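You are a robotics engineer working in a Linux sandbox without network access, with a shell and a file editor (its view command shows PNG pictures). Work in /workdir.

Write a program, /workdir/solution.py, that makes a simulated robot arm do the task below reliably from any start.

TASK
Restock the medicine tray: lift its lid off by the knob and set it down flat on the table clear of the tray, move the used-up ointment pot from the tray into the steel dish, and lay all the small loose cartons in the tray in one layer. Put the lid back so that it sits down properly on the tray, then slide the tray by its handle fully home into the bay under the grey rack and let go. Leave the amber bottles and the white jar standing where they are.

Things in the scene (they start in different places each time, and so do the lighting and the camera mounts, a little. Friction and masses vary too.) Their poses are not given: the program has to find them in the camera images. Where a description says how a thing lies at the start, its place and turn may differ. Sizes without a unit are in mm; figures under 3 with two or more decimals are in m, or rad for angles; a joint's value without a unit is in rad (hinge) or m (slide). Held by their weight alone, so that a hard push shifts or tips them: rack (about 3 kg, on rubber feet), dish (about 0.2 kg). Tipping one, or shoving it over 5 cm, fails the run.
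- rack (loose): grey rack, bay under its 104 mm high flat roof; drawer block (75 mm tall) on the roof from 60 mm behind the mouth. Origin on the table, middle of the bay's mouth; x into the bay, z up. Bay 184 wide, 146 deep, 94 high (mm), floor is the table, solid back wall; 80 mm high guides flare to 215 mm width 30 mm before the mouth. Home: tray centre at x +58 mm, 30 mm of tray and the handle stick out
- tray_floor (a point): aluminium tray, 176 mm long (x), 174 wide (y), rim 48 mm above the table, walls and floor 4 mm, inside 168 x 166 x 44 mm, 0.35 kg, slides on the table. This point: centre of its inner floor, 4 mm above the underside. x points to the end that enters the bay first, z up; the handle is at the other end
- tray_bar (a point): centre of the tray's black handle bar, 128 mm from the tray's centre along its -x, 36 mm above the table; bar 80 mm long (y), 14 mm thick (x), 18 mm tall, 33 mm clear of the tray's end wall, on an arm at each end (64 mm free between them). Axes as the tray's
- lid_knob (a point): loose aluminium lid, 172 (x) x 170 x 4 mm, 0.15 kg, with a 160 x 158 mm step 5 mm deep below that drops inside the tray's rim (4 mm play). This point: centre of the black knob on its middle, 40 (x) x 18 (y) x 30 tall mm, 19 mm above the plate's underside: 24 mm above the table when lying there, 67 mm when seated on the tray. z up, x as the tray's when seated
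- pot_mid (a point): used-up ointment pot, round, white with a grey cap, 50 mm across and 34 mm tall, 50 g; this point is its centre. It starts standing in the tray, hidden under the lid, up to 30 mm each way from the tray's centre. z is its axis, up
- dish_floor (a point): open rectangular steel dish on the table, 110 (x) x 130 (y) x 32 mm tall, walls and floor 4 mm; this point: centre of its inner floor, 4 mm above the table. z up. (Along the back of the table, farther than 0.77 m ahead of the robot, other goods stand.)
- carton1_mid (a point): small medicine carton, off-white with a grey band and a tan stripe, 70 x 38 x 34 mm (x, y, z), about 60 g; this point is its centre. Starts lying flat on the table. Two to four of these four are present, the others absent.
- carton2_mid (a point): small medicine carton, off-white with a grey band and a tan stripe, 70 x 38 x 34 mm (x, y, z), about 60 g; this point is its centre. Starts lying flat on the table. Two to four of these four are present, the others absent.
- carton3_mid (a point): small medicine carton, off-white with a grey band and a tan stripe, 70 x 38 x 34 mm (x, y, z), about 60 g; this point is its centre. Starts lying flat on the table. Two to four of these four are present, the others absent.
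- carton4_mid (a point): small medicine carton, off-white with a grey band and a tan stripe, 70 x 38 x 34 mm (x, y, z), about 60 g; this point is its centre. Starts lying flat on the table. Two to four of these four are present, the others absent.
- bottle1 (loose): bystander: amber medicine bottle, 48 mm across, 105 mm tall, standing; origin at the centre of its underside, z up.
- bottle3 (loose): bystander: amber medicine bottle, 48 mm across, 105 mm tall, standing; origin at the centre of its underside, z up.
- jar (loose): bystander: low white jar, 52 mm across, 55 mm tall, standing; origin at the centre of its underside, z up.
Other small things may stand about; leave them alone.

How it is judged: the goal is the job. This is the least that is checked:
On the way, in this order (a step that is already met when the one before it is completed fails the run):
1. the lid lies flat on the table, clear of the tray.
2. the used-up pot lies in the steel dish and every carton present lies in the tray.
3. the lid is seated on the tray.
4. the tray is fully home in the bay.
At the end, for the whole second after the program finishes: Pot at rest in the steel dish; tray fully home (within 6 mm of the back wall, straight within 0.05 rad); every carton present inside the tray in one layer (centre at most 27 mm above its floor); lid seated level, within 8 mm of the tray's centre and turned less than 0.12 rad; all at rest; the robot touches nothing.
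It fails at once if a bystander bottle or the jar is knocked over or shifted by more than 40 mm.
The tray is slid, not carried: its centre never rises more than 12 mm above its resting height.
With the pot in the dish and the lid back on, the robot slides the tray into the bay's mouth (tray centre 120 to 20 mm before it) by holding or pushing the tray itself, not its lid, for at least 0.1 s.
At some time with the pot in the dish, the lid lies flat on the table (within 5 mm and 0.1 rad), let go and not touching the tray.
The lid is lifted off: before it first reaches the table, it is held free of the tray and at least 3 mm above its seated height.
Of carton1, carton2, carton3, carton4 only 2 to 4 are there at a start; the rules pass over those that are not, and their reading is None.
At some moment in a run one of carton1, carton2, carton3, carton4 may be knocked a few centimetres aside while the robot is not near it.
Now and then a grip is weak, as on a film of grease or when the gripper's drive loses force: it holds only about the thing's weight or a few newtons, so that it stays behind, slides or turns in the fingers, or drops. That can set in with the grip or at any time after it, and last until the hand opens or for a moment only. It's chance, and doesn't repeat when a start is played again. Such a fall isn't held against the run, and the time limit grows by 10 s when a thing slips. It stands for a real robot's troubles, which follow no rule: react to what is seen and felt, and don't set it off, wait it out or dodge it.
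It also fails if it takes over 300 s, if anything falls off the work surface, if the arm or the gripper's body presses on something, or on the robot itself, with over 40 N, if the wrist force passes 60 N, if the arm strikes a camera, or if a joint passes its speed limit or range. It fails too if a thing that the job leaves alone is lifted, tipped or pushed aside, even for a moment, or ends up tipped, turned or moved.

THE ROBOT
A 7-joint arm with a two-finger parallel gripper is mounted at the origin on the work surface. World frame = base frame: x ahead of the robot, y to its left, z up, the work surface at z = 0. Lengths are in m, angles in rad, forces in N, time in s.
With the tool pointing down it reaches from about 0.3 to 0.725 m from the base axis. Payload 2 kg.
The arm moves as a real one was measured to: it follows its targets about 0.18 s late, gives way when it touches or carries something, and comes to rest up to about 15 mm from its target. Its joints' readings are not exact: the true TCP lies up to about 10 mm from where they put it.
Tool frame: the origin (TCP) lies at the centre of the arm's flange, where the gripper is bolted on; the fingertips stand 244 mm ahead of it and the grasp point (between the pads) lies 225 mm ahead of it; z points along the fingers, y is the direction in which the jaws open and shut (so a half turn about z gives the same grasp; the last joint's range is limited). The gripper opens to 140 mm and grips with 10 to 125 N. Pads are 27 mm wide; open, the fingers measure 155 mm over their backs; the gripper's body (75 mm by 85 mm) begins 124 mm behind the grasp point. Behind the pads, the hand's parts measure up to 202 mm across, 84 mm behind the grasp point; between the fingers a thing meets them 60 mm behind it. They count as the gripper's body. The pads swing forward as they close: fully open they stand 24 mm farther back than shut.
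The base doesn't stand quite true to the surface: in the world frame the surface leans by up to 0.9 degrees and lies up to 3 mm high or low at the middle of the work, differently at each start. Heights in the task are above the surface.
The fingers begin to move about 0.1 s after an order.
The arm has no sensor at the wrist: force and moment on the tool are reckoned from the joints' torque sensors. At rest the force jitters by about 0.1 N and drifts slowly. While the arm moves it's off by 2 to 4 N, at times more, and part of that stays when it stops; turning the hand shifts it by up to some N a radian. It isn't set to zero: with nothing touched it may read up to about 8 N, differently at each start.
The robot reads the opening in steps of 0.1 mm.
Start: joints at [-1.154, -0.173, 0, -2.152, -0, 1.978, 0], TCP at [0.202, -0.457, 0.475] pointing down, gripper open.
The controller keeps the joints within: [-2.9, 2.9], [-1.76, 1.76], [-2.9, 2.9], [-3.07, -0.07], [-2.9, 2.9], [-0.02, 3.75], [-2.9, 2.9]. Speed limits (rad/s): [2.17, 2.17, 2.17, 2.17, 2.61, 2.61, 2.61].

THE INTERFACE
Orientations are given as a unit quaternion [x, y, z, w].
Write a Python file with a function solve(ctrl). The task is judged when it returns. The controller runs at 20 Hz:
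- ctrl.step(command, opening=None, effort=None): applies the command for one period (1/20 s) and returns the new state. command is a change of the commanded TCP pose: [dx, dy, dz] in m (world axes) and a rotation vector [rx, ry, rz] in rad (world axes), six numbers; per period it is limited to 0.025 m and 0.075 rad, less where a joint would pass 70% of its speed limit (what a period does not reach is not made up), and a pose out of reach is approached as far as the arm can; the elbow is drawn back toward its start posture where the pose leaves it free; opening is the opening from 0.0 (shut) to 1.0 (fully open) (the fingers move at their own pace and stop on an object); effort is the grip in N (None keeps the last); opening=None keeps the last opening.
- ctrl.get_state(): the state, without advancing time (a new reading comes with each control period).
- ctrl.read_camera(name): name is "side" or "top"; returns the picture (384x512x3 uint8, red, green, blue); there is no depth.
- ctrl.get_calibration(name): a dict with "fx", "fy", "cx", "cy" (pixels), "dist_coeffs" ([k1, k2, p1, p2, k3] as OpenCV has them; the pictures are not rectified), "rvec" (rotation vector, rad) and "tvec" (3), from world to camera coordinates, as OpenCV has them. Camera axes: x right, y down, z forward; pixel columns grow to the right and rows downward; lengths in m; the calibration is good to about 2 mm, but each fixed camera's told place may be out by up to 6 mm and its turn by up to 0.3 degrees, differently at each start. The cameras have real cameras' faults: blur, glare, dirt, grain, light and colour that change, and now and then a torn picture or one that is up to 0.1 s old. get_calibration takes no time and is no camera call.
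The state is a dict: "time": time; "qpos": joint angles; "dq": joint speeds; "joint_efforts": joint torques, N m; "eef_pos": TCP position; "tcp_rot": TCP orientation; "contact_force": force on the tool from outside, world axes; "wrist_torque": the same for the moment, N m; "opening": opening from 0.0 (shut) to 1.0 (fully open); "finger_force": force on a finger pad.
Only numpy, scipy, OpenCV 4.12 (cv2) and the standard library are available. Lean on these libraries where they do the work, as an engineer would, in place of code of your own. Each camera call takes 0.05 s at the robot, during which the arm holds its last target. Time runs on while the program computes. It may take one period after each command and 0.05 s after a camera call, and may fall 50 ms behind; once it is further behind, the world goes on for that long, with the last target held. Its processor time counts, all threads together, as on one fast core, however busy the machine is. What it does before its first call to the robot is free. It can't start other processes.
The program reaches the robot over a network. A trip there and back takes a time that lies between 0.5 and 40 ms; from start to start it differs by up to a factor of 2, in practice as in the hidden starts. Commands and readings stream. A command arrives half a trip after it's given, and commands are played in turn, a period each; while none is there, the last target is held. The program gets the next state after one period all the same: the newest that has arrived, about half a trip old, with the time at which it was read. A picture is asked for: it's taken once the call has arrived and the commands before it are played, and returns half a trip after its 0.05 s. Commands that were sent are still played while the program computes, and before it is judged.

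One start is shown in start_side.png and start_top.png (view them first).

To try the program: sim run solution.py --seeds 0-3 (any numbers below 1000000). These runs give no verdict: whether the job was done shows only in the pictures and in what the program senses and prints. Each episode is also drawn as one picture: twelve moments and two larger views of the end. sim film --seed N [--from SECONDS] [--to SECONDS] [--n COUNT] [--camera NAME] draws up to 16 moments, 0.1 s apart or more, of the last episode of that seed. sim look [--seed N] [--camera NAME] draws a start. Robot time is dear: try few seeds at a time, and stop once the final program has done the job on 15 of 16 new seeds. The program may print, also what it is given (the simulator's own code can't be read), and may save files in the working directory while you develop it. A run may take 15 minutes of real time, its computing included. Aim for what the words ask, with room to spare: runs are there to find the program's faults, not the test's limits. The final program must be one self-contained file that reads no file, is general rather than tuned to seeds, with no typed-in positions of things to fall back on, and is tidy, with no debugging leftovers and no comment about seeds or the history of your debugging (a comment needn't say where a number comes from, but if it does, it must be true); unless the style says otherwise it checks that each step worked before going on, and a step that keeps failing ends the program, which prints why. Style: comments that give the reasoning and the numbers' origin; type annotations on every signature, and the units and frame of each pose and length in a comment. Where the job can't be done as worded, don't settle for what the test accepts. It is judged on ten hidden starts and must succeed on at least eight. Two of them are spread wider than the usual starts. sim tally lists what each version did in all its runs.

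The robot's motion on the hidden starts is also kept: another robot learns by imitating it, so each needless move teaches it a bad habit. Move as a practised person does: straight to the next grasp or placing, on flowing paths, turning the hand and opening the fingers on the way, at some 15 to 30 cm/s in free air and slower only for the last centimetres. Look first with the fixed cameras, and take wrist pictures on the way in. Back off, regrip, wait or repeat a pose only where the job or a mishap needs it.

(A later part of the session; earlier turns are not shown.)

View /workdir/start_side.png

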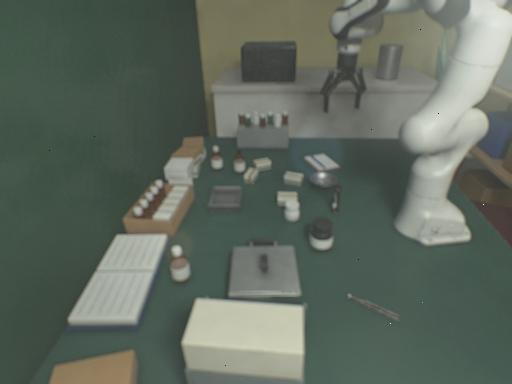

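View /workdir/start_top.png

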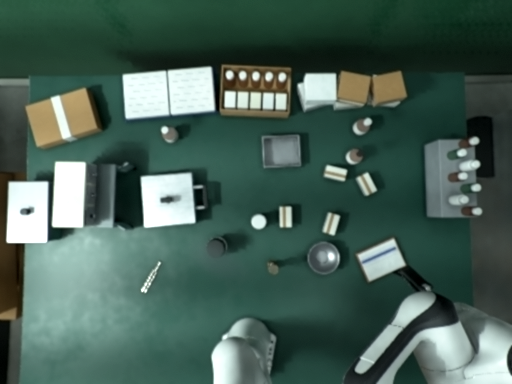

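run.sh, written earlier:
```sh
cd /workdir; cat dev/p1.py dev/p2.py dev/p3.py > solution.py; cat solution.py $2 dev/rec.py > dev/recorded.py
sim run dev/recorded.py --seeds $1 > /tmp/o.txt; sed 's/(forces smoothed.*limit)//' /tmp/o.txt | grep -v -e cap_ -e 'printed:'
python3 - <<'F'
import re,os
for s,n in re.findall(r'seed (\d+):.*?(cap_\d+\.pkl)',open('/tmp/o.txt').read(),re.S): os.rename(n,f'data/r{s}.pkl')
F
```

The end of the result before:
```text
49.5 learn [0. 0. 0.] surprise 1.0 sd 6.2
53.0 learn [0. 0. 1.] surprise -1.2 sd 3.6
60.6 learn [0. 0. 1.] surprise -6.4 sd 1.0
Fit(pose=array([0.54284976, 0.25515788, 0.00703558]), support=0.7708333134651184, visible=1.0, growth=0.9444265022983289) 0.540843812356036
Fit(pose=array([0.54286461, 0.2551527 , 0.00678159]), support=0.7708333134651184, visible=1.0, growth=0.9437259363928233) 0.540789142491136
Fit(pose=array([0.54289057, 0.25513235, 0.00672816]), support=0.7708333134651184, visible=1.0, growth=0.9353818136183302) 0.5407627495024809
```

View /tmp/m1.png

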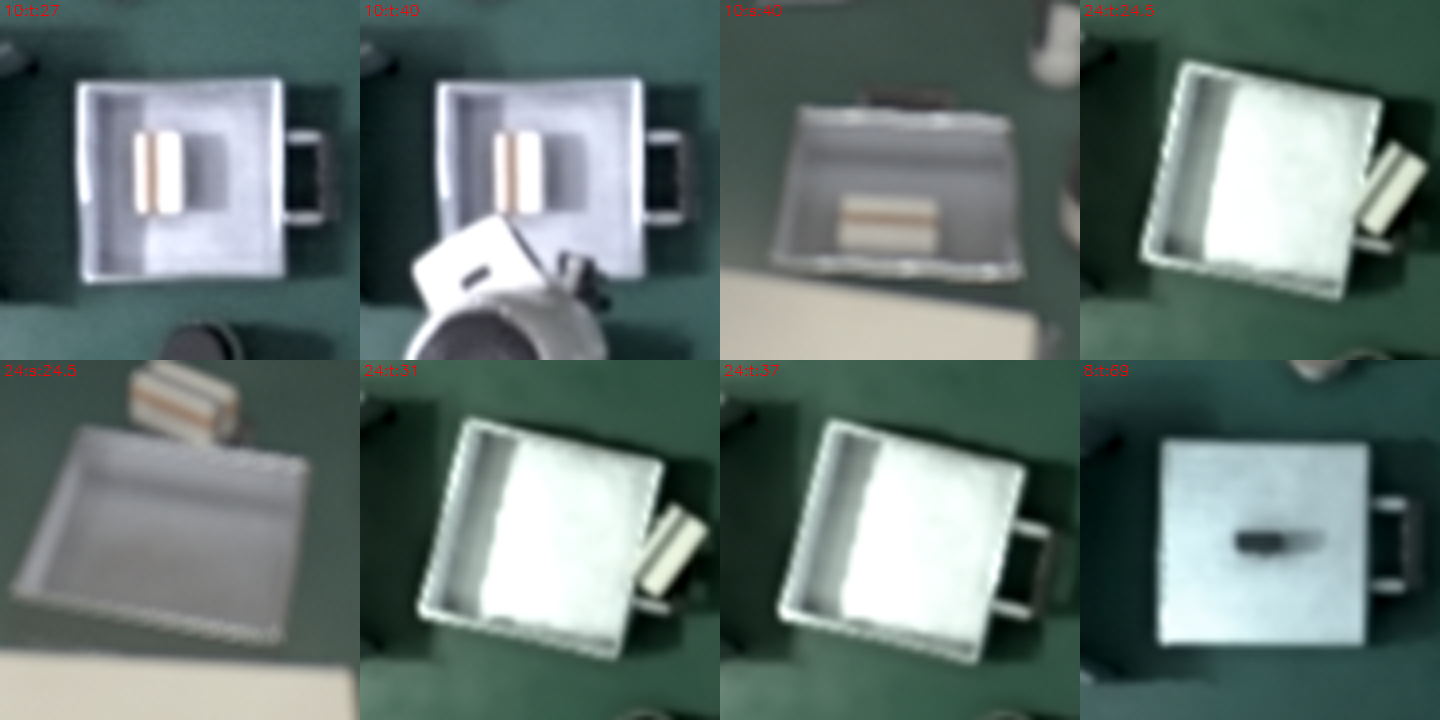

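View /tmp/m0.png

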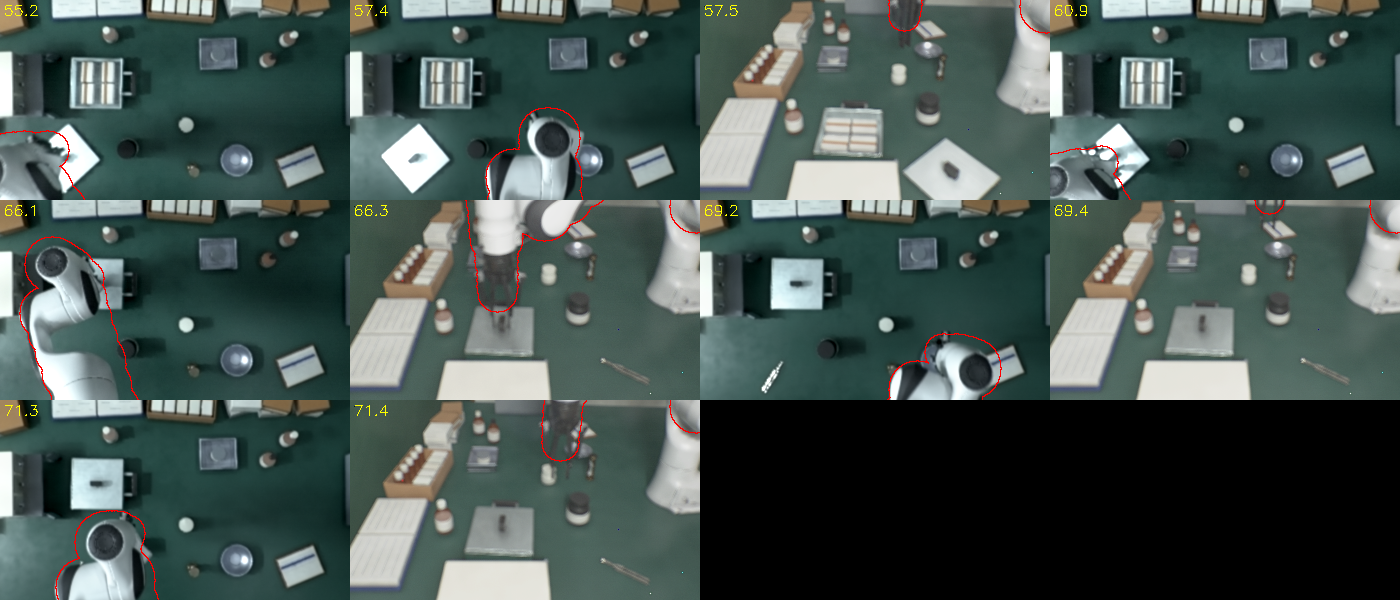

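```bash
cd /workdir; PYTHONPATH=dev python3 - <<'E'
from ed import sub
sub('dev/p2.py','(flange, flange + 0.13 * tool, 0.05))','(flange - 0.04 * tool, flange, 0.085), (flange, flange + 0.13 * tool, 0.055))')
sub('dev/p1.py','best = (inside @ gain).argmax()','best = (inside @ gain - 40 * np.abs(shifts)).argmax()  # in doubt, the smaller shift',
'CARTON_EDGES = outline(CARTON, CARTON[2])\n','''CARTON_EDGES = outline(CARTON, CARTON[2])
LAID_CARTON = (CARTON[0], CARTON[1], CARTON[2] + FLOOR)  # its top's sides and height in the tray
LAID_EDGES = outline(CARTON, LAID_CARTON[2])
''',
'def find_held_carton','''def tan_ridge(view: View, pose: Vector, z: float, along: Array, across: Array) -> Array:
    """How much more tan each point is than its neighbours three steps to both sides; the points
    are at height z, at along x across (less three at each end) in the frame of a flat pose."""
    points = to_world(pose, np.insert(np.array(list(product(along, across))), 2, z, 1))
    pixels = view.camera.project(points).astype(np.float32).reshape(len(along), -1, 2)
    colours = cv2.remap(view.rgb, pixels, None, cv2.INTER_LINEAR)
    tan = ndimage.gaussian_filter(np.log(colours + 30) @ (1, -0.3, -0.7), (0.0015 / (along[1] - along[0]), 0.7))
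    return tan[:, 3:-3] - (tan[:, :-6] + tan[:, 6:]) / 2


def find_laid_carton(top: View, side: View, tray: Array, old: Array, others: list[Array]) -> Array:
    """Flat pose of the carton in the tray that lay at old and may have been knocked aside; the
    others' flat poses are known. Glare may hide it from above, and the rack from the side."""
    views = [view.tinted(2, -1) for view in (top, side)]

    def vote(pose: Array) -> float:
        """Evidence, 0 to 4, of a carton's outline and of its whole stripe in both pictures."""
        total = 0.0
        for view in views:
            fit = view.fit(pose, LAID_EDGES, (2,))
            ridge = tan_ridge(view, pose, LAID_CARTON[2], np.linspace(-0.028, 0.028, 9), np.arange(-6, 7) * 0.003)
            total += quality(fit) + np.clip(ridge.reshape(3, 3, -1).mean(1).max(1).min() / 0.06, 0, 1)
        return total

    grid = Grid.about(old, 0.11, 0.004)
    poses = [view.fit(guess, LAID_EDGES, (2.5, 2)).pose
             for view in views for guess in view.rectangles(CARTON, LAID_CARTON[2], grid, 5)]
    poses = [pose for pose in poses
             if box_distance(tray, TRAY_INSIDE, to_world(pose, patch(CARTON, 2))).max() < 0.006
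             and all(box_distance(p, CARTON, to_world(pose, patch(CARTON, 7))).min() > -0.007 for p in others)]
    votes = [vote(old) + 0.5] + [vote(pose) for pose in poses]
    return ([old] + poses)[int(np.argmax(votes))]


def find_held_carton''',
('    points = to_world(hand, np.insert','    row = ridge'),'    ridge = tan_ridge(view, hand, z, along, across)\n')
sub('dev/p3.py',"LAID_CARTON = (CARTON[0], CARTON[1], CARTON[2] + FLOOR)  # its top's sides and height in the tray\n",'',
"        self.slots = list(SLOTS.get(self.count, SLOTS[4]))  # the ones still free\n","",
"        self.slots = [other for other in self.slots if other != slot]\n","",
('    def plan_slot','    # ------------------------------------------------------------ moves'),'''    def slot_room(self, slots: Array) -> Array:
        """Clearance of a carton and the fingers on it at flat poses (n, 3) in the tray's frame."""
        rim = np.vstack([patch(CARTON, 5), patch(FINGERS_ON_CARTON, 3)])
        points = slots[:, None, :2] + np.array([rim @ turned(yaw).T for yaw in (0, np.pi / 2)])[(slots[:, 2] > 0) * 1]
        room = [-box_distance((0, 0, 0), TRAY_INSIDE, points)]
        room += [box_distance(pose, CARTON, to_world(self.tray, points)) for pose in self.laid]
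        return np.min(room, (0, 2))

    def plan_slot(self) -> tuple[Array, float]:
        """Flat pose for the next carton, and the clearance that it and the later ones will have."""
        needed = self.count - len(self.laid)
        nudges = patch((0.012, 0.012), 7)
        free = []
        for slot in SLOTS.get(self.count, SLOTS[4]):
            slots = np.insert(nudges + slot, 2, np.pi / 2, 1)
            room = self.slot_room(slots)
            best = np.argmax(np.minimum(room, 0.0085) - 0.2 * np.linalg.norm(nudges, axis=1))
            if room[best] > LEAST_ROOM:
                free.append((slots[best], room[best]))
        slot, room = free[0] if len(free) >= needed else self.pack(needed)
        return np.append(to_world(self.tray, slot[:2]), self.tray[2] + slot[2]), room

    def pack(self, needed: int) -> tuple[Array, float]:
        """With a carton out of its slot: the first of the roomiest set of up to three flat poses
        (tray frame) for the cartons still needed, and that set's clearance."""
        slots = np.array(list(product(np.arange(-10, 11) * 0.005, np.arange(-10, 11) * 0.005, (0, np.pi / 2))))
        room = self.slot_room(slots) - 0.001 * (slots[:, 2] == 0)  # lengthwise it can't be seen in the hand
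        keep = np.argsort(-room)[:max(np.sum(room > 0), 1)][:300]
        slots, room = slots[keep], room[keep]
        carton, fingers = (np.where(slots[:, 2:] > 0, size[1::-1], size[:2]) / 2 for size in (CARTON, FINGERS_ON_CARTON))
        between = np.abs(slots[:, None, :2] - slots[:, :2]) - carton
        pair = np.minimum((between - carton[:, None]).max(2), (between - fingers[:, None]).max(2))
        pair = np.minimum(np.minimum(pair, pair.T), np.minimum.outer(room, room)).astype(np.float32)
        least = room if needed <= 1 else pair.max(1)
        if needed > 2:
            least = np.array([np.minimum(np.minimum.outer(row, row), pair).max() for row in pair])
        best = np.argmax(least + 0.05 * room)
        return slots[best], float(least[best])

''',
'''CARTON_ON_END =''','''FINGERS_ON_CARTON = (PAD_WIDTH, CARTON[1] + 2 * (PAD_THICK + 0.004))  # their outline as they let go
LEAST_ROOM = 0.004  # round a slot, for the hand to get a carton into it
CARTON_ON_END =''',
('        if self.left is not None:\n            # Alu','    def track_cartons'),'''        unsure = []
        for index, old in enumerate(self.laid):
            # Aluminium is as bright as a carton, but bluer.
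            pose = fit_box(self.top.tinted(2, -1), old, LAID_CARTON, 0.1)
            if pose is not None:
                self.laid[index] = pose
                if self.left is not None and index == len(self.laid) - 1 and abs(pose[2] - old[2]) < 0.05:
                    self.learn_across(pose, self.left, 0.002)
            elif self.top.sees(old, LAID_EDGES) > 0.5:
                unsure.append(index)
        self.left = None
        if unsure and len(self.laid) < self.count:
            side = self.look("side")
            for index in unsure:
                others = self.laid[:index] + self.laid[index + 1:]
                self.laid[index] = find_laid_carton(self.top, side, self.tray, self.laid[index], others)

''','and the carton last laid in it','and the cartons in it',
('        carton = self.loose.pop(index)','        left = self.release(0.005)'),'''        self.track_tray()
        if self.plan_slot()[1] < LEAST_ROOM and self.loose[index].base == 0 and self.reclaim_stray():
            self.release(0.006)
        else:
            self.lay(self.loose.pop(index))

    def reclaim_stray(self) -> bool:
        """Count a laid carton as loose again if it is out of its slot and can be gripped."""
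        slots = to_world(self.tray, SLOTS.get(self.count, SLOTS[4]))
        for index, pose in enumerate(self.laid):
            stray = Thing(pose, CARTON, FLOOR)
            if min(apart(pose, slot) for slot in slots) > 0.008 and self.plan_grasp(stray, slides=SLIDES).score > -0.002:
                print(f"{self.arm.state['time']:.1f} s: a carton in the tray is in the way and is laid again")
                self.loose.append(stray)
                del self.laid[index]
                return True
        return False

    def lay(self, carton: Thing) -> None:
        """Carry the gripped carton to a free slot and set it down there."""
        arm, hover, slot = self.arm, UP * (TRAY[2] + 0.02), self.plan_slot()[0]
        # If it is stopped though the slot looks free, it tries away from the wall, then toward it.
        nudges = [0.0, 0.005, -0.005]
        for number in range(3):
            end = self.placing(carton.pose, FLOOR - carton.base, slot, slot[2])
            along = heading(end[3])
            self.travel(end + hover, hang=0.04 if number else 0.015)
            # The side camera shows where along the pads it really sits.
            side = self.look("side")
            hand = arm.pose() + self.eye.offset(end)
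            top_z = hand[2] - end[2] + LAID_CARTON[2] - PERIOD * arm.twist[2]  # the picture is a period old
            seen = find_held_carton(side, hand[[0, 1, 3]], top_z)
            if seen is not None:
                if number == 0 and not arm.weak:
                    self.learn_along(carton.pose, seen, arm.pose(), 0.002)
                end[:2] = slot[:2] - along * (along @ (seen - (arm.pose() + self.eye.offset(end))[:2]))
            goal = self.read(end)
            goal[:2] += nudges[0] * along * np.sign(along @ (self.tray - slot)[:2])
            arm.lower(goal, TRAY[2], 0.003, 0.02)
            high = arm.pose()[2] - goal[2]
            if high < 0.026:  # on a neighbour it is 34 mm too high, on the rim 44
                break
            if number == 0:
                self.stand_back(self.tray, keep_hold=True)
                self.track_tray()
            slot, old = self.plan_slot()[0], slot
            nudges = nudges[apart(slot, old) < 0.004:]
        else:
            back = self.placing(carton.pose, 0.0, carton.pose, carton.pose[2])
            self.travel(back + hover, hang=0.04)
            arm.lower(self.read(back), CARTON[2], 0.004, 0.016)
            raise Mishap("it would not go into the tray and was put back")
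''','self.laid.append(np.append(place, end[3]))','self.laid.append(slot)',
'def stand_back(self, place: Vector) ->','def stand_back(self, place: Vector, keep_hold: bool = False) ->',
'''        if arm.opening() > 0.004 and arm.gap == 0:
            self.release(0.006)
        arm.holding = None
''','''        if not keep_hold:
            if arm.opening() > 0.004 and arm.gap == 0:
                self.release(0.006)
            arm.holding = None
''','Clutter.TALL + 0.03, arm.target[3]))','Clutter.TALL + 0.03 + hang, arm.target[3]), hang)','        spot = (REACH[0] + 0.1) * heading(azimuth)','        spot, hang = (REACH[0] + 0.1) * heading(azimuth), 0.04 * keep_hold',
'''                    return [Thing(pose, size, FLOOR if flat else 0.02)]  # else it is propped up''','''                    propped = BAR_Z if extent == HANDLE else 0.02  # on the handle, a wall or a neighbour
                    return [Thing(pose, size, FLOOR if flat else propped)]''',
'fallen into the tray or the dish (flat pose and size)','fallen on the tray, its handle or the dish (flat pose, extent)',
'''        if self.lid_z == LID_TOP_LYING:
            self.track_tray()''','''        if self.lid_z == LID_TOP_LYING:
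            self.track_tray()''',
'''        self.travel(hand + UP * (KNOB[2] + 0.025), gap=gap)
        if not arm.lower(self.read(hand), KNOB[2] + 0.01, 0.008, 0.024):''','''        self.travel(hand + UP * (KNOB[2] + 0.025), gap=gap)
        if not arm.lower(self.read(hand), KNOB[2] + 0.01, 0.008, max(0.024, self.lid_z * self.lid_fell)):''',
'        self.pot: Thing','        self.lid_fell = False  # if so, that height is a guess\n        self.pot: Thing','self.lid, self.lid_z = poses[int(np.argmax(votes))], z','self.lid, self.lid_z = poses[int(np.argmax(votes))], z\n        self.lid_fell = apart(self.lid, self.tray) > 0.015',
'''        for _ in range(TRIES):
            try:''','''        for _ in range(TRIES):
            if self.arm.state["time"] > 280:
                raise Failure(f"there is no time left for {what}")
            try:''')
sub('dev/p1.py','''    slant = sight[0] / sight[1]
''','''    if abs(sight[0]) > abs(sight[1]):  # seen end on
        return None
    slant = sight[0] / sight[1]
''')
sub('dev/inject.py',"if not hasattr(job, 'chk'):","if not hasattr(job, 'chk') and apart(arm.pose(), job.tray) < .03:")
E
cat dev/p1.py dev/p2.py dev/p3.py > solution.py; cat > dev/tt.py <<'E'
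import pickle,sys,glob,time; sys.path.insert(0,'.')
from solution import *
np.set_printoptions(precision=1,suppress=True); n=u=0; rng=np.random.default_rng(0); errs=[]
for fn in sorted(glob.glob('data/r*.pkl')):
    if fn=='data/r0.pkl': continue
    d=pickle.load(open(fn,'rb')); P=d['pics']; C={n:Camera(d['cal'][n]) for n in d['cal']}; V=lambda p:View(C[p['name']],[p['rgb']],p['balls']); align_side_camera(V(P[1]),P[2]['tray'])
    for i,p in enumerate(P[:-1]):
        if p['name']=='top' and p['laid'] and P[i+1]['name']=='side' and P[i+1]['hold'] and .03<P[i+1]['hold'] and p['pose'][1]<0:
            for k,old in enumerate(p['laid']):
                n+=1; oth=p['laid'][:k]+p['laid'][k+1:]; q=fit_box(V(p).tinted(2,-1),old,LAID_CARTON,.1)
                if q is None:
                    u+=1; t=time.process_time(); q=find_laid_carton(V(p),V(P[i+1]),p['tray'],old,oth)
                    print(fn[5:-4],round(p['state']['time']),k,to_local(p['tray'],old)*1e3,to_local(p['tray'],q)*1e3,round(time.process_time()-t,2))
                g=q+np.r_[.03*heading(rng.uniform(0,7)),.2]; r=fit_box(V(p).tinted(2,-1),g,LAID_CARTON,.1)
                if r is None: r=find_laid_carton(V(p),V(P[i+1]),p['tray'],g,oth)
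                if apart(r,q)>.004: errs.append((fn[5:-4],k,round(apart(r,q)*1e3)))
print(n,u,errs)
job=Job.__new__(Job); job.tray=np.zeros(3); job.count=4
for laid in ([(.02,0,1.57)],[(.064,.047,1.57)],[(.064,.01,1.57)],[(0,.04,1.4)],[(.036,.0395,1.57),(0.005,-.03,1.4)],[(.036,.0395,1.57),(.036,-.0395,1.57),(-.06,.01,1.57)],[(.036,.0395,1.57),(.036,-.0395,1.57),(-.01,.01,1.57)]):
    job.laid=[np.array(l) for l in laid]; t=time.process_time(); s,r=job.plan_slot(); print(laid[-1],s*1e3,round(r*1e3,1),round(time.process_time()-t,3))
E
python3 dev/tt.py
```

```text
r10 27 0 [36.  39.5] [21.5 -7.8] 0.05
r10 43 0 [36.  39.5] [21.6 -9.4] 0.05
r10 59 0 [36.  39.5] [21.6 -9. ] 0.05
r10 75 0 [36.  39.5] [21.8 -9. ] 0.04
r102 34 0 [36.  39.5] [36.  39.5] 0.05
r102 52 2 [-36.   39.5] [-36.   39.5] 0.05
r104 28 0 [36. -0.] [36. -0.] 0.06
r105 27 0 [36.  39.5] [36.  39.5] 0.06
r105 45 2 [-36.   39.5] [-36.   39.5] 0.04
r106 29 0 [36.  39.5] [36.  39.5] 0.06
r106 46 2 [-36.   39.5] [-36.   39.5] 0.04
r108 27 0 [36.  39.5] [36.  39.5] 0.07
r108 45 2 [-36.   39.5] [-36.   39.5] 0.05
r20 47 1 [ 36.  -39.5] [ 36.  -39.5] 0.06
r6 44 1 [ 36. -41.] [ 36. -41.] 0.04
r7 40 1 [ 36.  -39.5] [ 23.3 -28.3] 0.05
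r9 37 1 [ 36. -41.] [ 36. -41.] 0.05
r9 46 1 [ 36. -41.] [ 36. -41.] 0.05
r9 46 2 [-36.   39.5] [-36.   39.5] 0.04
98 19 [('r101', 2, 9), ('r102', 2, 6), ('r103', 1, 9), ('r105', 0, 16), ('r105', 2, 6), ('r106', 0, 5), ('r106', 2, 6), ('r108', 0, 5), ('r108', 2, 6), ('r11', 0, 4), ('r11', 0, 5), ('r11', 1, 6), ('r11', 1, 6), ('r11', 2, 13), ('r16', 1, 4), ('r20', 1, 5), ('r3', 0, 30), ('r6', 1, 5), ('r9', 2, 5)]
(0.02, 0, 1.57) [-40.   0.   0.] 0.5 0.012
(0.064, 0.047, 1.57) [  36.   -39.5 1570.8] 8.5 0.002
(0.064, 0.01, 1.57) [-10.  35.   0.] 0.5 0.035
(0, 0.04, 1.4) [ -50.   -35.  1570.8] 3.0 0.019
(0.005, -0.03, 1.4) [-35.  45.   0.] 3.5 0.009
(-0.06, 0.01, 1.57) [ -20.   -45.  1570.8] 2.0 0.01
(-0.01, 0.01, 1.57) [ -50.   -45.  1570.8] 2.0 0.011
```

```bash
cd /workdir; PYTHONPATH=dev python3 - <<'E'
from ed import sub
sub('dev/p3.py','''        keep = np.argsort(-room)[:max(np.sum(room > 0), 1)][:300]
''','''        # Several only fit if each keeps close to a wall or to a carton.
        keep = np.argsort(np.abs(room - 0.007) if needed > 1 else -room)[:250]
''','np.arange(-10, 11) * 0.005, np.arange(-10, 11) * 0.005,','*[np.arange(-14, 15) * 0.0035] * 2,')
E
cat dev/p1.py dev/p2.py dev/p3.py > solution.py; cat > dev/tg.py <<'E'
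import pickle,sys,glob,time; sys.path.insert(0,'.')
from solution import *
np.set_printoptions(precision=2,suppress=True); rng=np.random.default_rng(0); K=[]
class C:
    def __init__(s,d): s.d=d; s.k=0
    def get_state(s): return s.d['state']
    def get_calibration(s,n): return s.d['cal'][n]
    def read_camera(s,n): s.k+=1; return s.d[n][s.k%4]
for s in sorted(int(f[6:-4]) for f in glob.glob('data/s*.pkl')):
    t=time.process_time()
    try: job=Job(C(pickle.load(open(f'data/s{s}.pkl','rb'))))
    except Failure as e: print(s,'FAIL',e); continue
    t=time.process_time()-t; job.arm.target[3]=0; sc=[]
    for th in job.loose:
        for _ in range(4):
            d=np.r_[heading(rng.uniform(0,7))*.002,0]; old=th.pose.copy()
            for i in range(22):
                if job.room(to_world(th.pose,patch(CARTON,7)),th.pose).min()>0: th.pose[:]+=d
            K.append((job.plan_grasp(th,slides=SLIDES).score,job.plan_grasp(Thing(th.pose,(.038,.07,.034)),(np.pi/2,)).score)); th.pose[:]=old
    lid=job.room(to_world(job.lid_place,patch(LID,20))).min(); sl=min(TABLE.read(job.clutter.to_any,to_world(p,[q for q in patch(TRAY,12) if q[0]<0])).min() for p in job.plan_slide()[:18])
    while job.loose:
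        g=[job.plan_grasp(t_,slides=SLIDES) for t_ in job.loose]; i=np.argmax([x.score for x in g]); sc.append('%.0f/%.0f'%(g[i].score*1e3,g[i].gap*1e3)); job.loose.pop(i)
    print(s,'%.2f'%t,job.lid_place,round(lid*1e3),'slide',round(sl*1e3),*sc)
K=np.array(K); print('knocked: tight',np.mean(K[:,0]<.002),'of which ends ok',np.mean(K[K[:,0]<.002,1]>.004))
E
python3 dev/tg.py
```

```text
0 0.46 [ 0.29  0.48 -0.56] 41 slide 62 12/78 11/70 10/78
1 0.43 [0.29 0.5  0.06] 39 slide 50 11/78 10/78
2 0.47 [ 0.29  0.46 -0.54] 39 slide 40 12/70 12/78 11/78
3 0.39 [ 0.19  0.5  -0.12] 44 slide 24 11/78 7/56
4 0.43 [ 0.21  0.5  -0.25] 39 slide 22 13/78 11/78 11/78
5 0.43 [ 0.3   0.48 -0.24] 47 slide 63 10/78 3/50
6 0.51 [ 0.19  0.5  -0.35] 37 slide 46 13/78 12/70 12/78
7 0.42 [ 0.26  0.48 -0.47] 37 slide 53 12/78 10/78 10/78
8 0.44 [ 0.24  0.5  -0.51] 42 slide 57 13/78 12/78 11/78 8/56
9 0.46 [ 0.27  0.51 -0.04] 52 slide 51 13/78 11/62 10/78 10/78
10 0.44 [ 0.24  0.5  -0.48] 44 slide 27 12/78 11/78 10/78 7/56
11 0.50 [ 0.26  0.46 -0.27] 43 slide 88 13/78 12/78 10/70 -1/46
12 0.42 [ 0.21  0.5  -0.23] 38 slide 41 12/78 11/78 11/78
13 0.41 [ 0.22  0.5  -0.26] 43 slide 41 12/78 10/78
14 0.40 [ 0.26  0.5  -0.09] 42 slide 40 12/78 12/78 9/56
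15 0.36 [ 0.27  0.48 -0.17] 41 slide 38 12/78 10/78
16 0.43 [ 0.22  0.5  -0.16] 50 slide 37 13/78 12/78 10/78
17 0.50 [ 0.26  0.5  -0.25] 41 slide 104 13/78 12/78 10/78
18 0.43 [ 0.26  0.48 -0.34] 36 slide 61 12/62 10/78
19 0.47 [ 0.27  0.48 -0.35] 44 slide 51 13/78 12/78 10/70
20 0.40 [ 0.22  0.5  -0.07] 46 slide 102 12/78 12/78 11/78
21 0.46 [ 0.32  0.48 -0.26] 39 slide 48 12/78 10/70
22 0.45 [ 0.22  0.5  -0.1 ] 43 slide 48 12/78 12/70 12/78 12/78
23 0.43 [ 0.29  0.48 -0.22] 44 slide 9 12/78 12/78 11/78 10/78
24 0.49 [ 0.19  0.51 -0.17] 46 slide 68 12/78 12/70 11/78
25 0.45 [ 0.24  0.5  -0.18] 44 slide 43 10/78 5/50
26 0.48 [ 0.26  0.5  -0.09] 42 slide 43 12/78 11/78 11/78
27 0.40 [ 0.29  0.5  -0.16] 45 slide 61 12/78 11/78
28 0.40 [ 0.3   0.48 -0.19] 38 slide 65 12/78 12/78 10/78
29 0.36 [ 0.21  0.5  -0.36] 42 slide 79 12/78 10/78
knocked: tight 0.0377906976744186 of which ends ok 0.6923076923076923
```

```bash
cd /workdir; PYTHONPATH=dev python3 - <<'E'
from ed import sub
sub('dev/p3.py','''        self.loose = [Thing(pose, CARTON) for pose in find_boxes(top, CARTON, WORK, 14)]
        self.count = len(self.loose)
        self.clutter = Clutter(top, side, self.rack, self.furniture() + [thing[:2] for thing in self.loose])
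''','''        self.take_stock(find_boxes(top, CARTON, WORK, 16))
''','    def look(self','''    def take_stock(self, cartons: list[Array]) -> None:
        """Note the cartons (flat poses) as the ones to move, and all else in the pictures as clutter."""
        self.loose = [Thing(pose, CARTON) for pose in cartons]
        self.count = len(cartons)
        self.clutter = Clutter(self.top, self.side, self.rack, self.furniture() + [t[:2] for t in self.loose])

    def look(self''','''        self.track_tray()
        if self.spot_pot_in_tray(0.042)''','''        self.track_tray()
        cartons = find_boxes(self.top, CARTON, WORK, 12)  # the arm may have hidden one at the start
        if len(cartons) > self.count:
            self.take_stock(cartons)
        if self.count not in SLOTS:
            raise Failure(f"{self.count} cartons were found, not two to four")
        if self.spot_pot_in_tray(0.042)''')
t=open('dev/p3.py').read().replace('SLOTS.get(self.count, SLOTS[4])','SLOTS[self.count]').replace('''        cartons = find_boxes(self.top, CARTON, WORK, 12)  # the arm may have hidden one at the start
''','''        # The arm may have hidden a carton at the start.
        cartons = [p for p in find_boxes(self.top, CARTON, WORK, 12) if box_distance(self.tray, TRAY, p) > 0]
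'''); open('dev/p3.py','w').write(t)
E
cat dev/p1.py dev/p2.py dev/p3.py > solution.py; sed -i 's/range(4)/range(3)/' dev/capture.py; sed -i 's/s.k%4/s.k%3/; s/for _ in range(4)/for _ in range(1)/; s/^    t=time.process_time()$/    t=time.process_time()\n    if s<30: continue/' dev/tg.py
sim run dev/capture.py --seeds 30-69 > /tmp/o.txt; python3 - <<'E'
import re,os
for s,n in re.findall(r'seed (\d+):.*?(cap_\d+\.pkl)',open('/tmp/o.txt').read(),re.S): os.rename(n,f'data/s{s}.pkl')
E
PYTHONPATH=dev python3 - <<'E'
from ed import sub
sub('dev/tg.py','; K=[]','; K=[]; ims=[]','    for th in job.loose:','''    o=job.top.rgb[...,::-1].astype('u1').copy()
    for p,m,c in [(job.tray,TRAY_EDGES,(0,0,255)),(job.rack,BLOCK_EDGES,(255,0,0)),(job.dish,DISH_EDGES,(0,255,255)),(job.lid_place,LID_LYING_EDGES,(0,128,255))]+[(t_.pose,CARTON_EDGES,(255,0,255)) for t_ in job.loose]:
        for u in job.top.camera.project(to_world(p,m[:,:3])): cv2.circle(o,tuple(u.round().astype(int)),1,c,-1)
    ims.append(cv2.putText(o[110:320,40:420].copy(),str(s),(170,200),0,.6,(0,0,255),2))
    for th in job.loose:''','K=np.array(K);',"ims+=[ims[0]*0]*(-len(ims)%5); cv2.imwrite('/tmp/m0.png',np.vstack([np.hstack(ims[i:i+5]) for i in range(0,len(ims),5)])); K=np.array(K);")
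E
python3 dev/tg.py
```

View /tmp/m0.png

```text
30 0.55 [ 0.24  0.5  -0.13] 43 slide 50 13/78 10/78
31 0.46 [ 0.27  0.48 -0.4 ] 40 slide 71 12/78 12/78 11/78
32 0.46 [ 0.24  0.5  -0.24] 40 slide 55 13/78 11/78 11/70 10/78
33 0.44 [ 0.22  0.51 -0.05] 42 slide 38 12/78 11/78
34 0.47 [ 0.21  0.51 -0.07] 44 slide 56 12/78 12/78 11/78
35 0.41 [0.22 0.5  0.  ] 39 slide 56 12/78 12/78
36 0.38 [ 0.26  0.48 -0.4 ] 40 slide 66 13/70 11/78
37 0.42 [ 0.13  0.51 -0.12] 19 slide 46 12/78 11/78 10/78
38 0.51 [0.26 0.51 0.02] 43 slide 25 13/78 12/78 10/70
39 0.45 [ 0.27  0.5  -0.16] 46 slide 99 13/78 13/78
40 0.49 [ 0.26  0.48 -0.18] 39 slide 85 13/78 11/78
41 0.52 [ 0.26  0.5  -0.15] 41 slide 21 12/70 11/78 11/78 4/62
42 0.48 [0.29 0.5  0.16] 40 slide 46 11/78 10/78 10/70
43 0.49 [ 0.26  0.48 -0.28] 39 slide 53 11/78 11/56 10/78
44 0.38 [ 0.24  0.5  -0.22] 41 slide 45 13/78 10/78
45 0.41 [ 0.59  0.02 -1.2 ] 43 slide 73 11/78 11/78 10/78
46 0.48 [0.29 0.5  0.14] 42 slide 43 12/78 11/70 11/78 10/62
47 0.45 [ 0.29  0.5  -0.21] 40 slide 79 12/78 11/70 10/78 2/50
48 0.40 [0.19 0.51 0.04] 48 slide 35 13/78 11/78
49 0.43 [0.26 0.53 0.21] 40 slide 52 12/78 12/78 10/70
50 0.40 [ 0.24  0.48 -0.39] 37 slide 36 12/78 11/78 10/78
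51 0.41 [ 0.22  0.51 -0.24] 41 slide 52 10/78 10/78
52 0.35 [ 0.29  0.46 -0.31] 36 slide 51 12/78 11/70 11/70
53 0.38 [ 0.24  0.48 -0.35] 44 slide 64 12/78 11/78
54 0.36 [ 0.29  0.46 -0.39] 32 slide 70 10/78 10/78 10/78
55 0.40 [ 0.21  0.5  -0.15] 39 slide 57 13/78 10/78
56 0.42 [ 0.26  0.5  -0.01] 42 slide 65 11/78 11/78
57 0.38 [ 0.21  0.5  -0.21] 41 slide 50 13/78 12/78 11/78
58 0.43 [ 0.27  0.48 -0.22] 47 slide 35 12/78 11/78
59 0.36 [ 0.27  0.46 -0.36] 34 slide 38 11/78 10/78
60 0.39 [0.19 0.5  0.04] 40 slide 72 13/78 12/78 11/78 11/78
61 0.40 [ 0.19  0.51 -0.04] 49 slide 75 12/78 12/78
62 0.40 [ 0.24  0.5  -0.17] 48 slide 68 13/78 10/78 10/62 11/78
63 0.42 [ 0.26  0.48 -0.09] 42 slide 59 13/78 12/78 12/78 12/78
64 0.40 [ 0.29  0.48 -0.26] 43 slide 24 13/78 10/78 10/78 9/70
65 0.40 [ 0.22  0.48 -0.25] 44 slide 44 11/70 10/78
66 0.39 [0.29 0.48 0.  ] 39 slide 10 13/78 11/78 10/78
67 0.39 [ 0.27  0.5  -0.12] 45 slide 79 12/78 11/78 11/78
68 0.41 [ 0.24  0.5  -0.48] 40 slide 53 13/78 11/78 11/78 10/78
69 0.42 [0.22 0.51 0.03] 42 slide 42 13/78 12/78 12/78 12/78
knocked: tight 0.017543859649122806 of which ends ok 1.0
```

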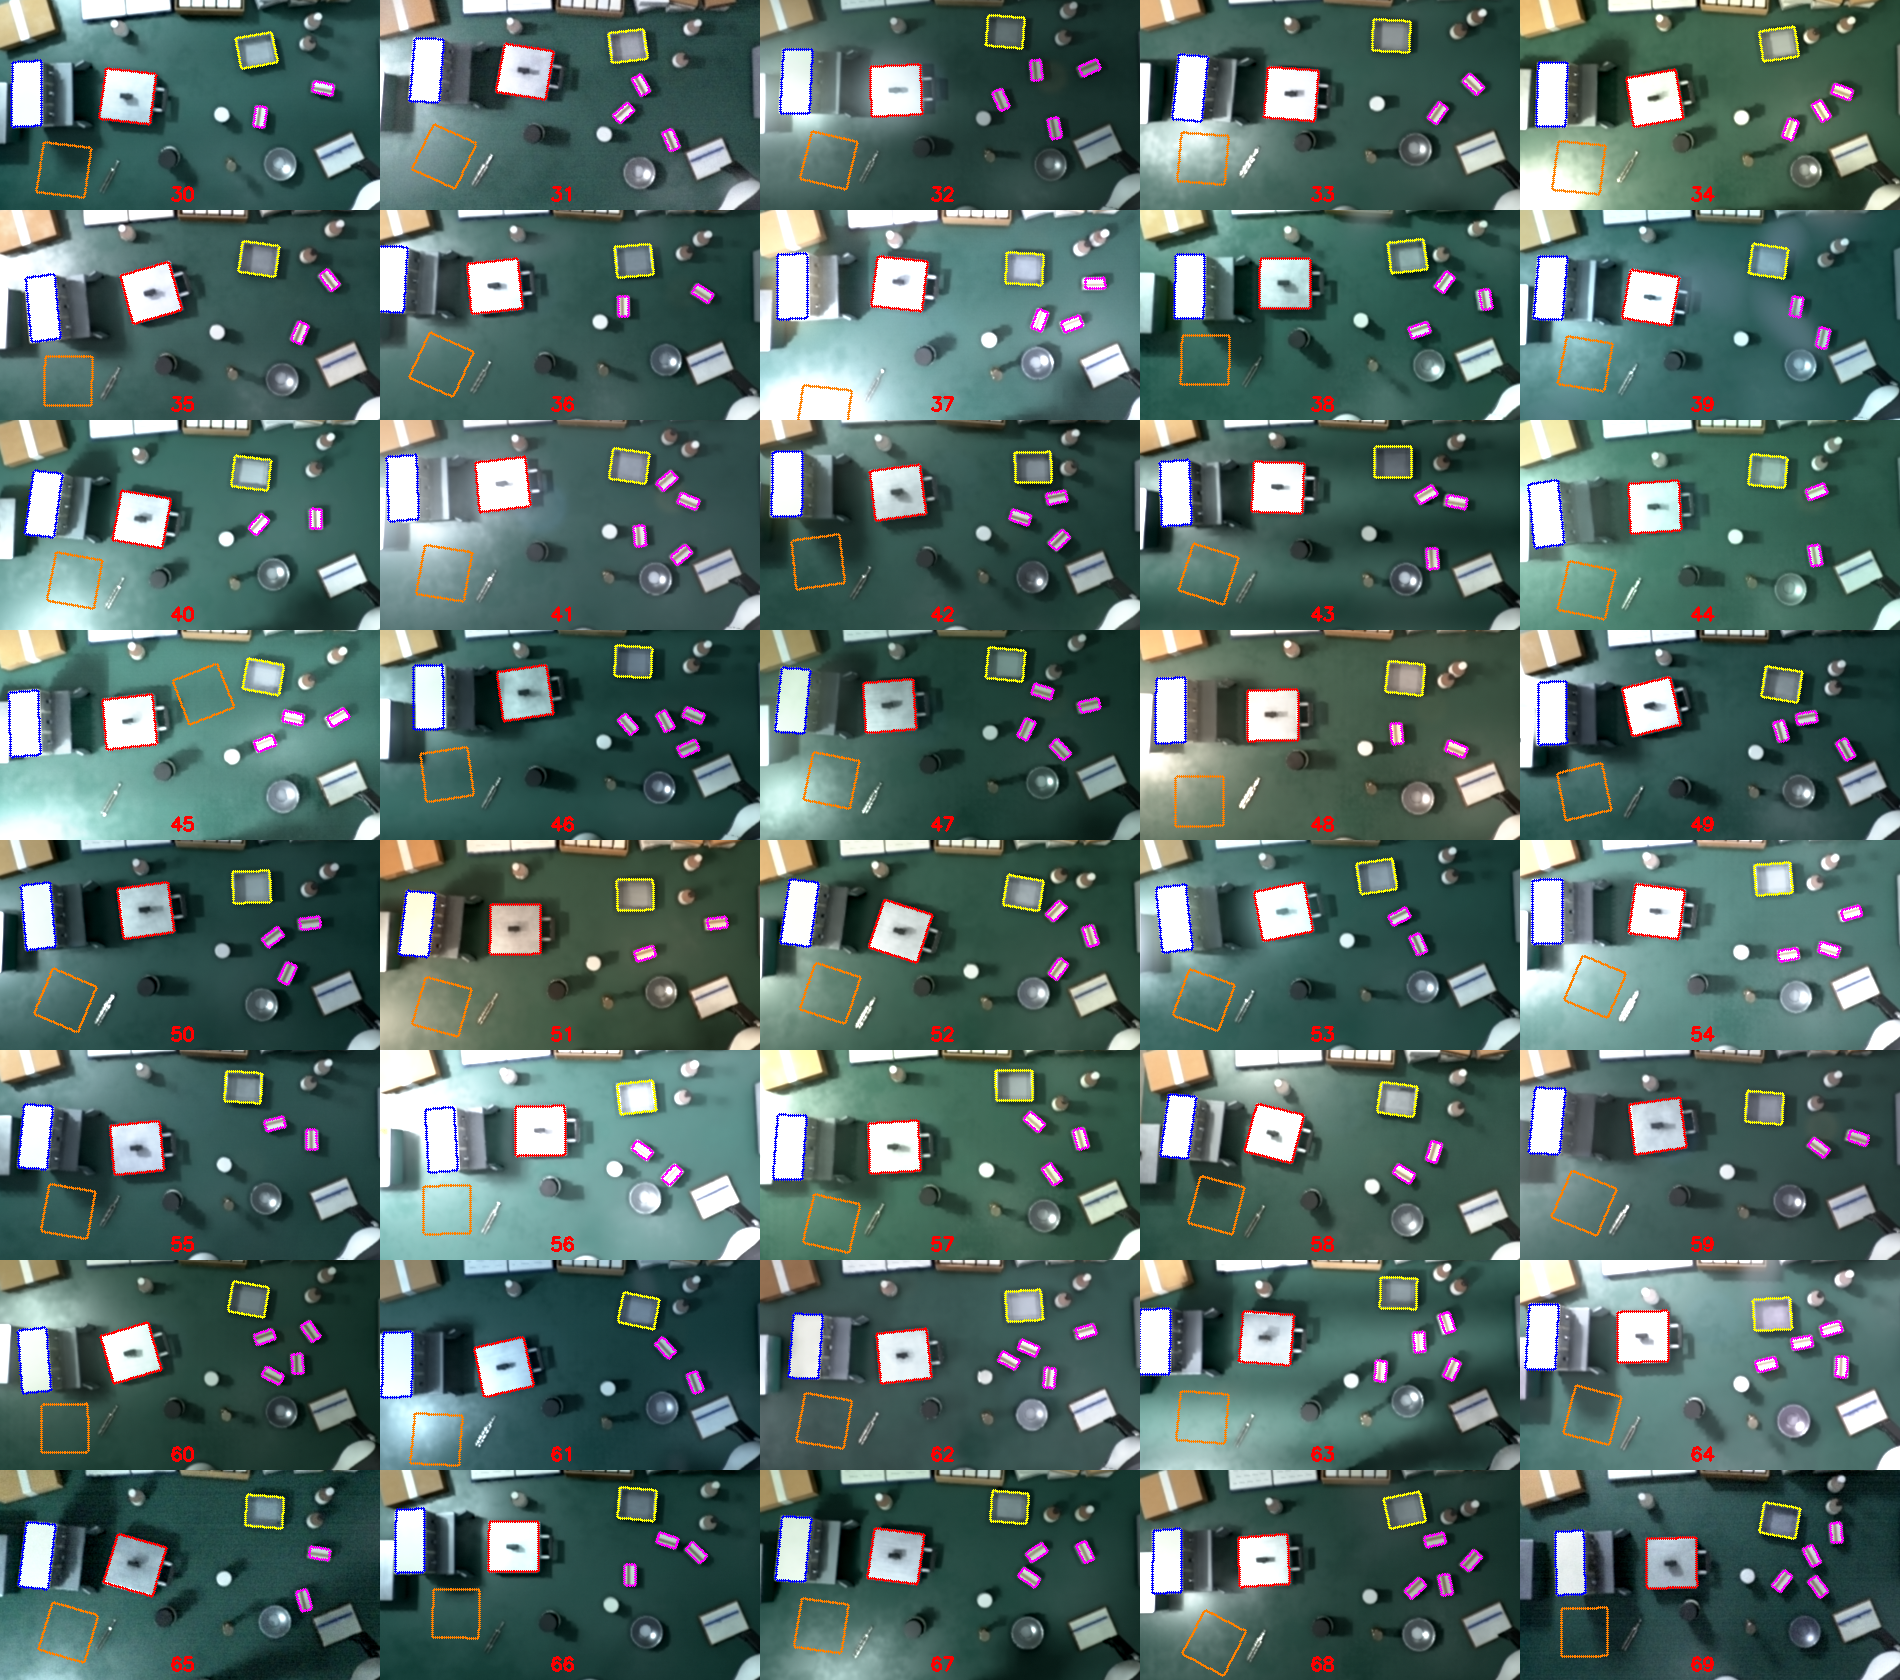

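```bash
cd /workdir; PYTHONPATH=dev python3 - <<'E'
from ed import sub
sub('dev/p1.py','''        burnt = sheen & (rgb[..., 0] > 235)
        return things.astype''','''        burnt = (around > 200) & (rgb[..., 0] > around - 25.0)
        return (things & ~burnt).astype''','and of those that glare has burnt out','and of those too bright to tell')
sub('dev/inject.py',"10: ('bar', .06), ","","17: ('carton','lift')","17: ('none',None)","    _run0(job)\n","""    if what == 'none':
        job.loose[0] = job.loose[0]._replace(size=CARTON_ON_END); job.rack[0] += .028
    _run0(job)
""")
E
cat dev/p1.py dev/p2.py dev/p3.py > solution.py; sed -i '/if s<30/d' dev/tg.py; python3 dev/tg.py | awk '{printf "%s | ", $0} NR%2==0{print ""}' | tr -s ' '; bash dev/run.sh 10,17,37,19 dev/inject.py
```

```text
0 0.42 [ 0.29 0.48 -0.56] 41 slide 63 12/78 11/70 10/78 | 1 0.37 [0.29 0.5 0.06] 39 slide 50 11/78 10/78 | 
2 0.40 [ 0.29 0.46 -0.54] 39 slide 41 12/70 12/78 11/78 | 3 0.45 [ 0.19 0.5 -0.12] 44 slide 24 11/78 7/56 | 
4 0.43 [ 0.21 0.5 -0.25] 39 slide 22 13/78 11/78 11/78 | 5 0.38 [ 0.3 0.48 -0.24] 47 slide 63 10/78 3/46 | 
6 0.39 [ 0.21 0.51 -0.09] 42 slide 50 13/78 12/70 12/78 | 7 0.44 [ 0.26 0.48 -0.47] 37 slide 53 12/78 10/78 10/78 | 
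8 0.41 [ 0.24 0.5 -0.51] 42 slide 57 13/78 12/78 11/78 8/56 | 9 0.47 [ 0.27 0.51 -0.04] 52 slide 51 13/78 11/62 10/78 10/78 | 
10 0.40 [ 0.24 0.5 -0.48] 44 slide 28 12/78 11/78 10/78 7/56 | 11 0.53 [ 0.27 0.48 -0.27] 49 slide 88 13/78 12/78 10/70 -1/46 | 
12 0.48 [ 0.21 0.5 -0.23] 38 slide 41 12/78 11/78 11/78 | 13 0.49 [ 0.22 0.5 -0.26] 43 slide 41 12/78 10/78 | 
14 0.55 [ 0.26 0.5 -0.09] 42 slide 40 12/78 12/78 9/56 | 15 0.51 [ 0.27 0.48 -0.17] 41 slide 38 12/78 10/78 | 
16 0.50 [ 0.22 0.5 -0.16] 50 slide 37 13/78 12/78 10/78 | 17 0.56 [0.27 0.51 0.01] 40 slide 104 13/78 12/78 10/78 | 
18 0.36 [ 0.26 0.48 -0.33] 36 slide 61 12/62 10/78 | 19 0.48 [ 0.27 0.48 -0.35] 44 slide 50 13/78 12/78 10/70 | 
20 0.45 [ 0.22 0.5 -0.07] 46 slide 101 12/78 12/78 11/78 | 21 0.44 [ 0.32 0.48 -0.26] 39 slide 48 12/78 10/70 | 
22 0.42 [ 0.22 0.5 -0.1 ] 43 slide 48 12/78 12/70 12/78 12/78 | 23 0.41 [ 0.29 0.48 -0.22] 44 slide 9 12/78 12/78 11/78 10/78 | 
24 0.51 [ 0.19 0.51 -0.17] 45 slide 68 12/78 12/70 11/78 | 25 0.45 [ 0.24 0.5 -0.18] 44 slide 46 10/78 5/50 | 
26 0.51 [ 0.26 0.5 -0.1 ] 42 slide 43 12/78 11/78 11/78 | 27 0.49 [ 0.29 0.5 -0.17] 45 slide 61 12/78 11/78 | 
28 0.49 [ 0.3 0.48 -0.19] 38 slide 65 12/78 12/78 10/78 | 29 0.54 [ 0.21 0.5 -0.36] 42 slide 79 12/78 10/78 | 
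30 0.49 [ 0.24 0.5 -0.13] 43 slide 50 13/78 10/78 | 31 0.45 [ 0.27 0.48 -0.4 ] 40 slide 71 12/78 12/78 11/78 | 
32 0.48 [ 0.24 0.5 -0.24] 40 slide 56 13/78 11/78 11/70 10/78 | 33 0.43 [ 0.22 0.51 -0.05] 43 slide 38 12/78 11/78 | 
34 0.41 [ 0.21 0.51 -0.07] 44 slide 56 12/78 12/78 11/78 | 35 0.37 [0.22 0.5 0. ] 39 slide 56 12/78 12/78 | 
36 0.42 [ 0.26 0.48 -0.4 ] 40 slide 66 13/70 11/78 | 37 0.49 [ 0.29 0.5 -0.12] 47 slide 46 12/78 11/78 10/78 | 
38 0.48 [0.26 0.51 0.02] 43 slide 25 13/78 12/78 10/70 | 39 0.51 [ 0.27 0.5 -0.16] 46 slide 99 13/78 13/78 | 
40 0.46 [ 0.26 0.48 -0.18] 39 slide 85 13/78 11/78 | 41 0.47 [ 0.27 0.5 -0.15] 39 slide 21 12/70 11/78 11/78 4/62 | 
42 0.46 [0.29 0.5 0.16] 40 slide 46 11/78 10/78 10/70 | 43 0.47 [ 0.26 0.48 -0.28] 39 slide 55 11/78 11/56 10/78 | 
44 0.35 [ 0.24 0.5 -0.22] 41 slide 45 13/78 10/78 | 45 0.44 [0.22 0.51 0.11] 48 slide 73 11/78 11/78 10/78 | 
46 0.42 [0.29 0.5 0.14] 42 slide 43 12/78 11/70 11/78 10/62 | 47 0.42 [ 0.29 0.5 -0.21] 40 slide 79 12/78 11/70 10/78 2/50 | 
48 0.37 [0.19 0.51 0.04] 48 slide 35 13/78 11/78 | 49 0.39 [0.26 0.53 0.21] 40 slide 52 12/78 12/78 10/70 | 
50 0.40 [ 0.24 0.48 -0.39] 37 slide 36 12/78 11/78 10/78 | 51 0.41 [ 0.22 0.51 -0.24] 41 slide 52 10/78 10/78 | 
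52 0.38 [ 0.29 0.46 -0.31] 36 slide 51 12/78 11/70 11/70 | 53 0.36 [ 0.24 0.48 -0.35] 44 slide 64 12/78 11/78 | 
54 0.42 [ 0.26 0.48 -0.39] 37 slide 70 10/78 10/78 10/78 | 55 0.35 [ 0.21 0.5 -0.15] 39 slide 57 13/78 10/78 | 
56 0.42 [ 0.26 0.5 -0.01] 42 slide 65 11/78 11/78 | 57 0.45 [ 0.21 0.5 -0.21] 41 slide 50 13/78 12/78 11/78 | 
58 0.47 [ 0.27 0.48 -0.22] 47 slide 35 12/78 11/78 | 59 0.44 [ 0.27 0.46 -0.36] 34 slide 38 11/78 10/78 | 
60 0.44 [0.19 0.5 0.04] 40 slide 72 13/78 12/78 11/78 11/78 | 61 0.44 [ 0.19 0.51 -0.04] 49 slide 75 12/78 12/78 | 
62 0.46 [ 0.24 0.5 -0.17] 48 slide 68 13/78 10/78 10/62 11/78 | 63 0.51 [ 0.26 0.48 -0.09] 42 slide 59 13/78 12/78 12/78 12/78 | 
64 0.47 [ 0.29 0.48 -0.26] 43 slide 24 13/78 10/78 10/78 9/70 | 65 0.48 [ 0.22 0.48 -0.25] 44 slide 44 11/70 10/78 | 
66 0.47 [0.29 0.48 0. ] 39 slide 10 13/78 11/78 10/78 | 67 0.47 [ 0.27 0.5 -0.12] 45 slide 79 12/78 11/78 11/78 | 
68 0.48 [ 0.24 0.5 -0.48] 40 slide 53 13/78 11/78 11/78 10/78 | 69 0.49 [0.22 0.51 0.03] 42 slide 42 13/78 12/78 12/78 12/78 | 
knocked: tight 0.065 of which ends ok 0.8461538461538461 | seed 10: ran (79.28 s, 0.43 s of it while the program computed)
  peaks : {'wrist_N': 9.47, 'joint_speed': 0.53}
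    27.2 s: a carton in the tray is in the way and is laid again
    SEAT True [-0.3313 -2.8876]
    done: the tray is restocked and home
    e! 2/3.7 | H! 2/3.3 | e 2/0.7 | H! 1/-1.6 | e 1/2.5 | H! 1/3.1 | e 1/1.9 | e 1/2.8 | H! 0/-1.6 | e 1/1.8 | H! 0/-2.6 | e 1/1.1 | H! 1/-3.1 | e 1/2.4 | H! 1/-1.1 | e! 0/2.8 | H! 1/-0.3 | e 1/1.3
    end [-1.1 -0.5] 0.0 eye [-1.  5. -4. -2.  1.  1. -6. 11. -5.] weak [20]
seed 17: ran (97.46 s, 0.57 s of it while the program computed)
  peaks : {'wrist_N': 21.06, 'joint_speed': 0.38}
    35.2 s, moving a carton: it stood on end and had to be tipped over
    SEAT False [-1.2633  4.628 ]
    62.3 s, sliding the tray home: the back wall was not felt, 42 mm from home
    71.7 s, sliding the tray home: the back wall was not felt, 34 mm from home
    81.2 s, sliding the tray home: the back wall was not felt, 33 mm from home
    90.8 s, sliding the tray home: the back wall was not felt, 33 mm from home
    stopped: sliding the tray home failed 4 times
    e! 1/5.3 | H! 2/1.6 | e 1/0.3 | H! 0/-2.3 | e 0/1.8 | H! 1/0.3 | e 1/2.2 | H! 0/2.5 | e 0/0.5 | H! 2/4.6 | e! 1/0.6 | H! 3/0.1 | e 1/0.0 | e 1/-0.3 | e 1/-0.3 | e 1/-0.3
    end [-538.8  169.4] 0.003 eye [-7.  5. -1.  0.  9.  3. -6.  1. -9.] weak [42]
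seed 37: ran (63.88 s, 0.42 s of it while the program computed)
  peaks : {'wrist_N': 10.8, 'joint_speed': 0.58}
    SEAT False [3.4326 6.5476]
    done: the tray is restocked and home
    e! 1/-2.8 | H! 1/-3.2 | e 1/0.5 | H! 1/2.8 | e 1/1.0 | H! 1/-5.2 | e 2/2.2 | H! 1/-3.2 | e 1/1.0 | H! 1/-3.6 | e! 2/-0.8 | H! 4/2.5 | e 1/1.1
    end [-3.3 -0.4] -0.003 eye [ 4.  2. -5.  1. -4.  8. -3. -1. 14.] weak []
seed 19: ran (67.55 s, 0.34 s of it while the program computed)
  peaks : {'wrist_N': 9.77, 'joint_speed': 0.48}
    inject lid2 tray 46.1
    46.6 s, putting the lid back: it slipped out of the fingers
    SEAT True [ 2.7318 -3.3899]
    done: the tray is restocked and home
    e! 1/4.0 | H! 2/-1.5 | e 1/-0.1 | H! 1/-1.8 | e 1/0.7 | H! 1/1.4 | e 2/1.5 | H! 1/1.5 | e 1/1.4 | H! 1/-1.7 | e! 1/-1.3 | e! 1/4.3 | H! 3/-0.9 | e 1/1.0
    end [1.2 0.8] -0.005 eye [ 4.  9. -6.  3. -3.  6. -6. -7. -5.] weak [46]
seed 10 drawn, picture: /workdir/pics/film_108_10.png
seed 17 drawn, picture: /workdir/pics/film_108_17.png
seed 19 drawn, picture: /workdir/pics/film_108_19.png
seed 37 drawn, picture: /workdir/pics/film_108_37.png
4 run
```

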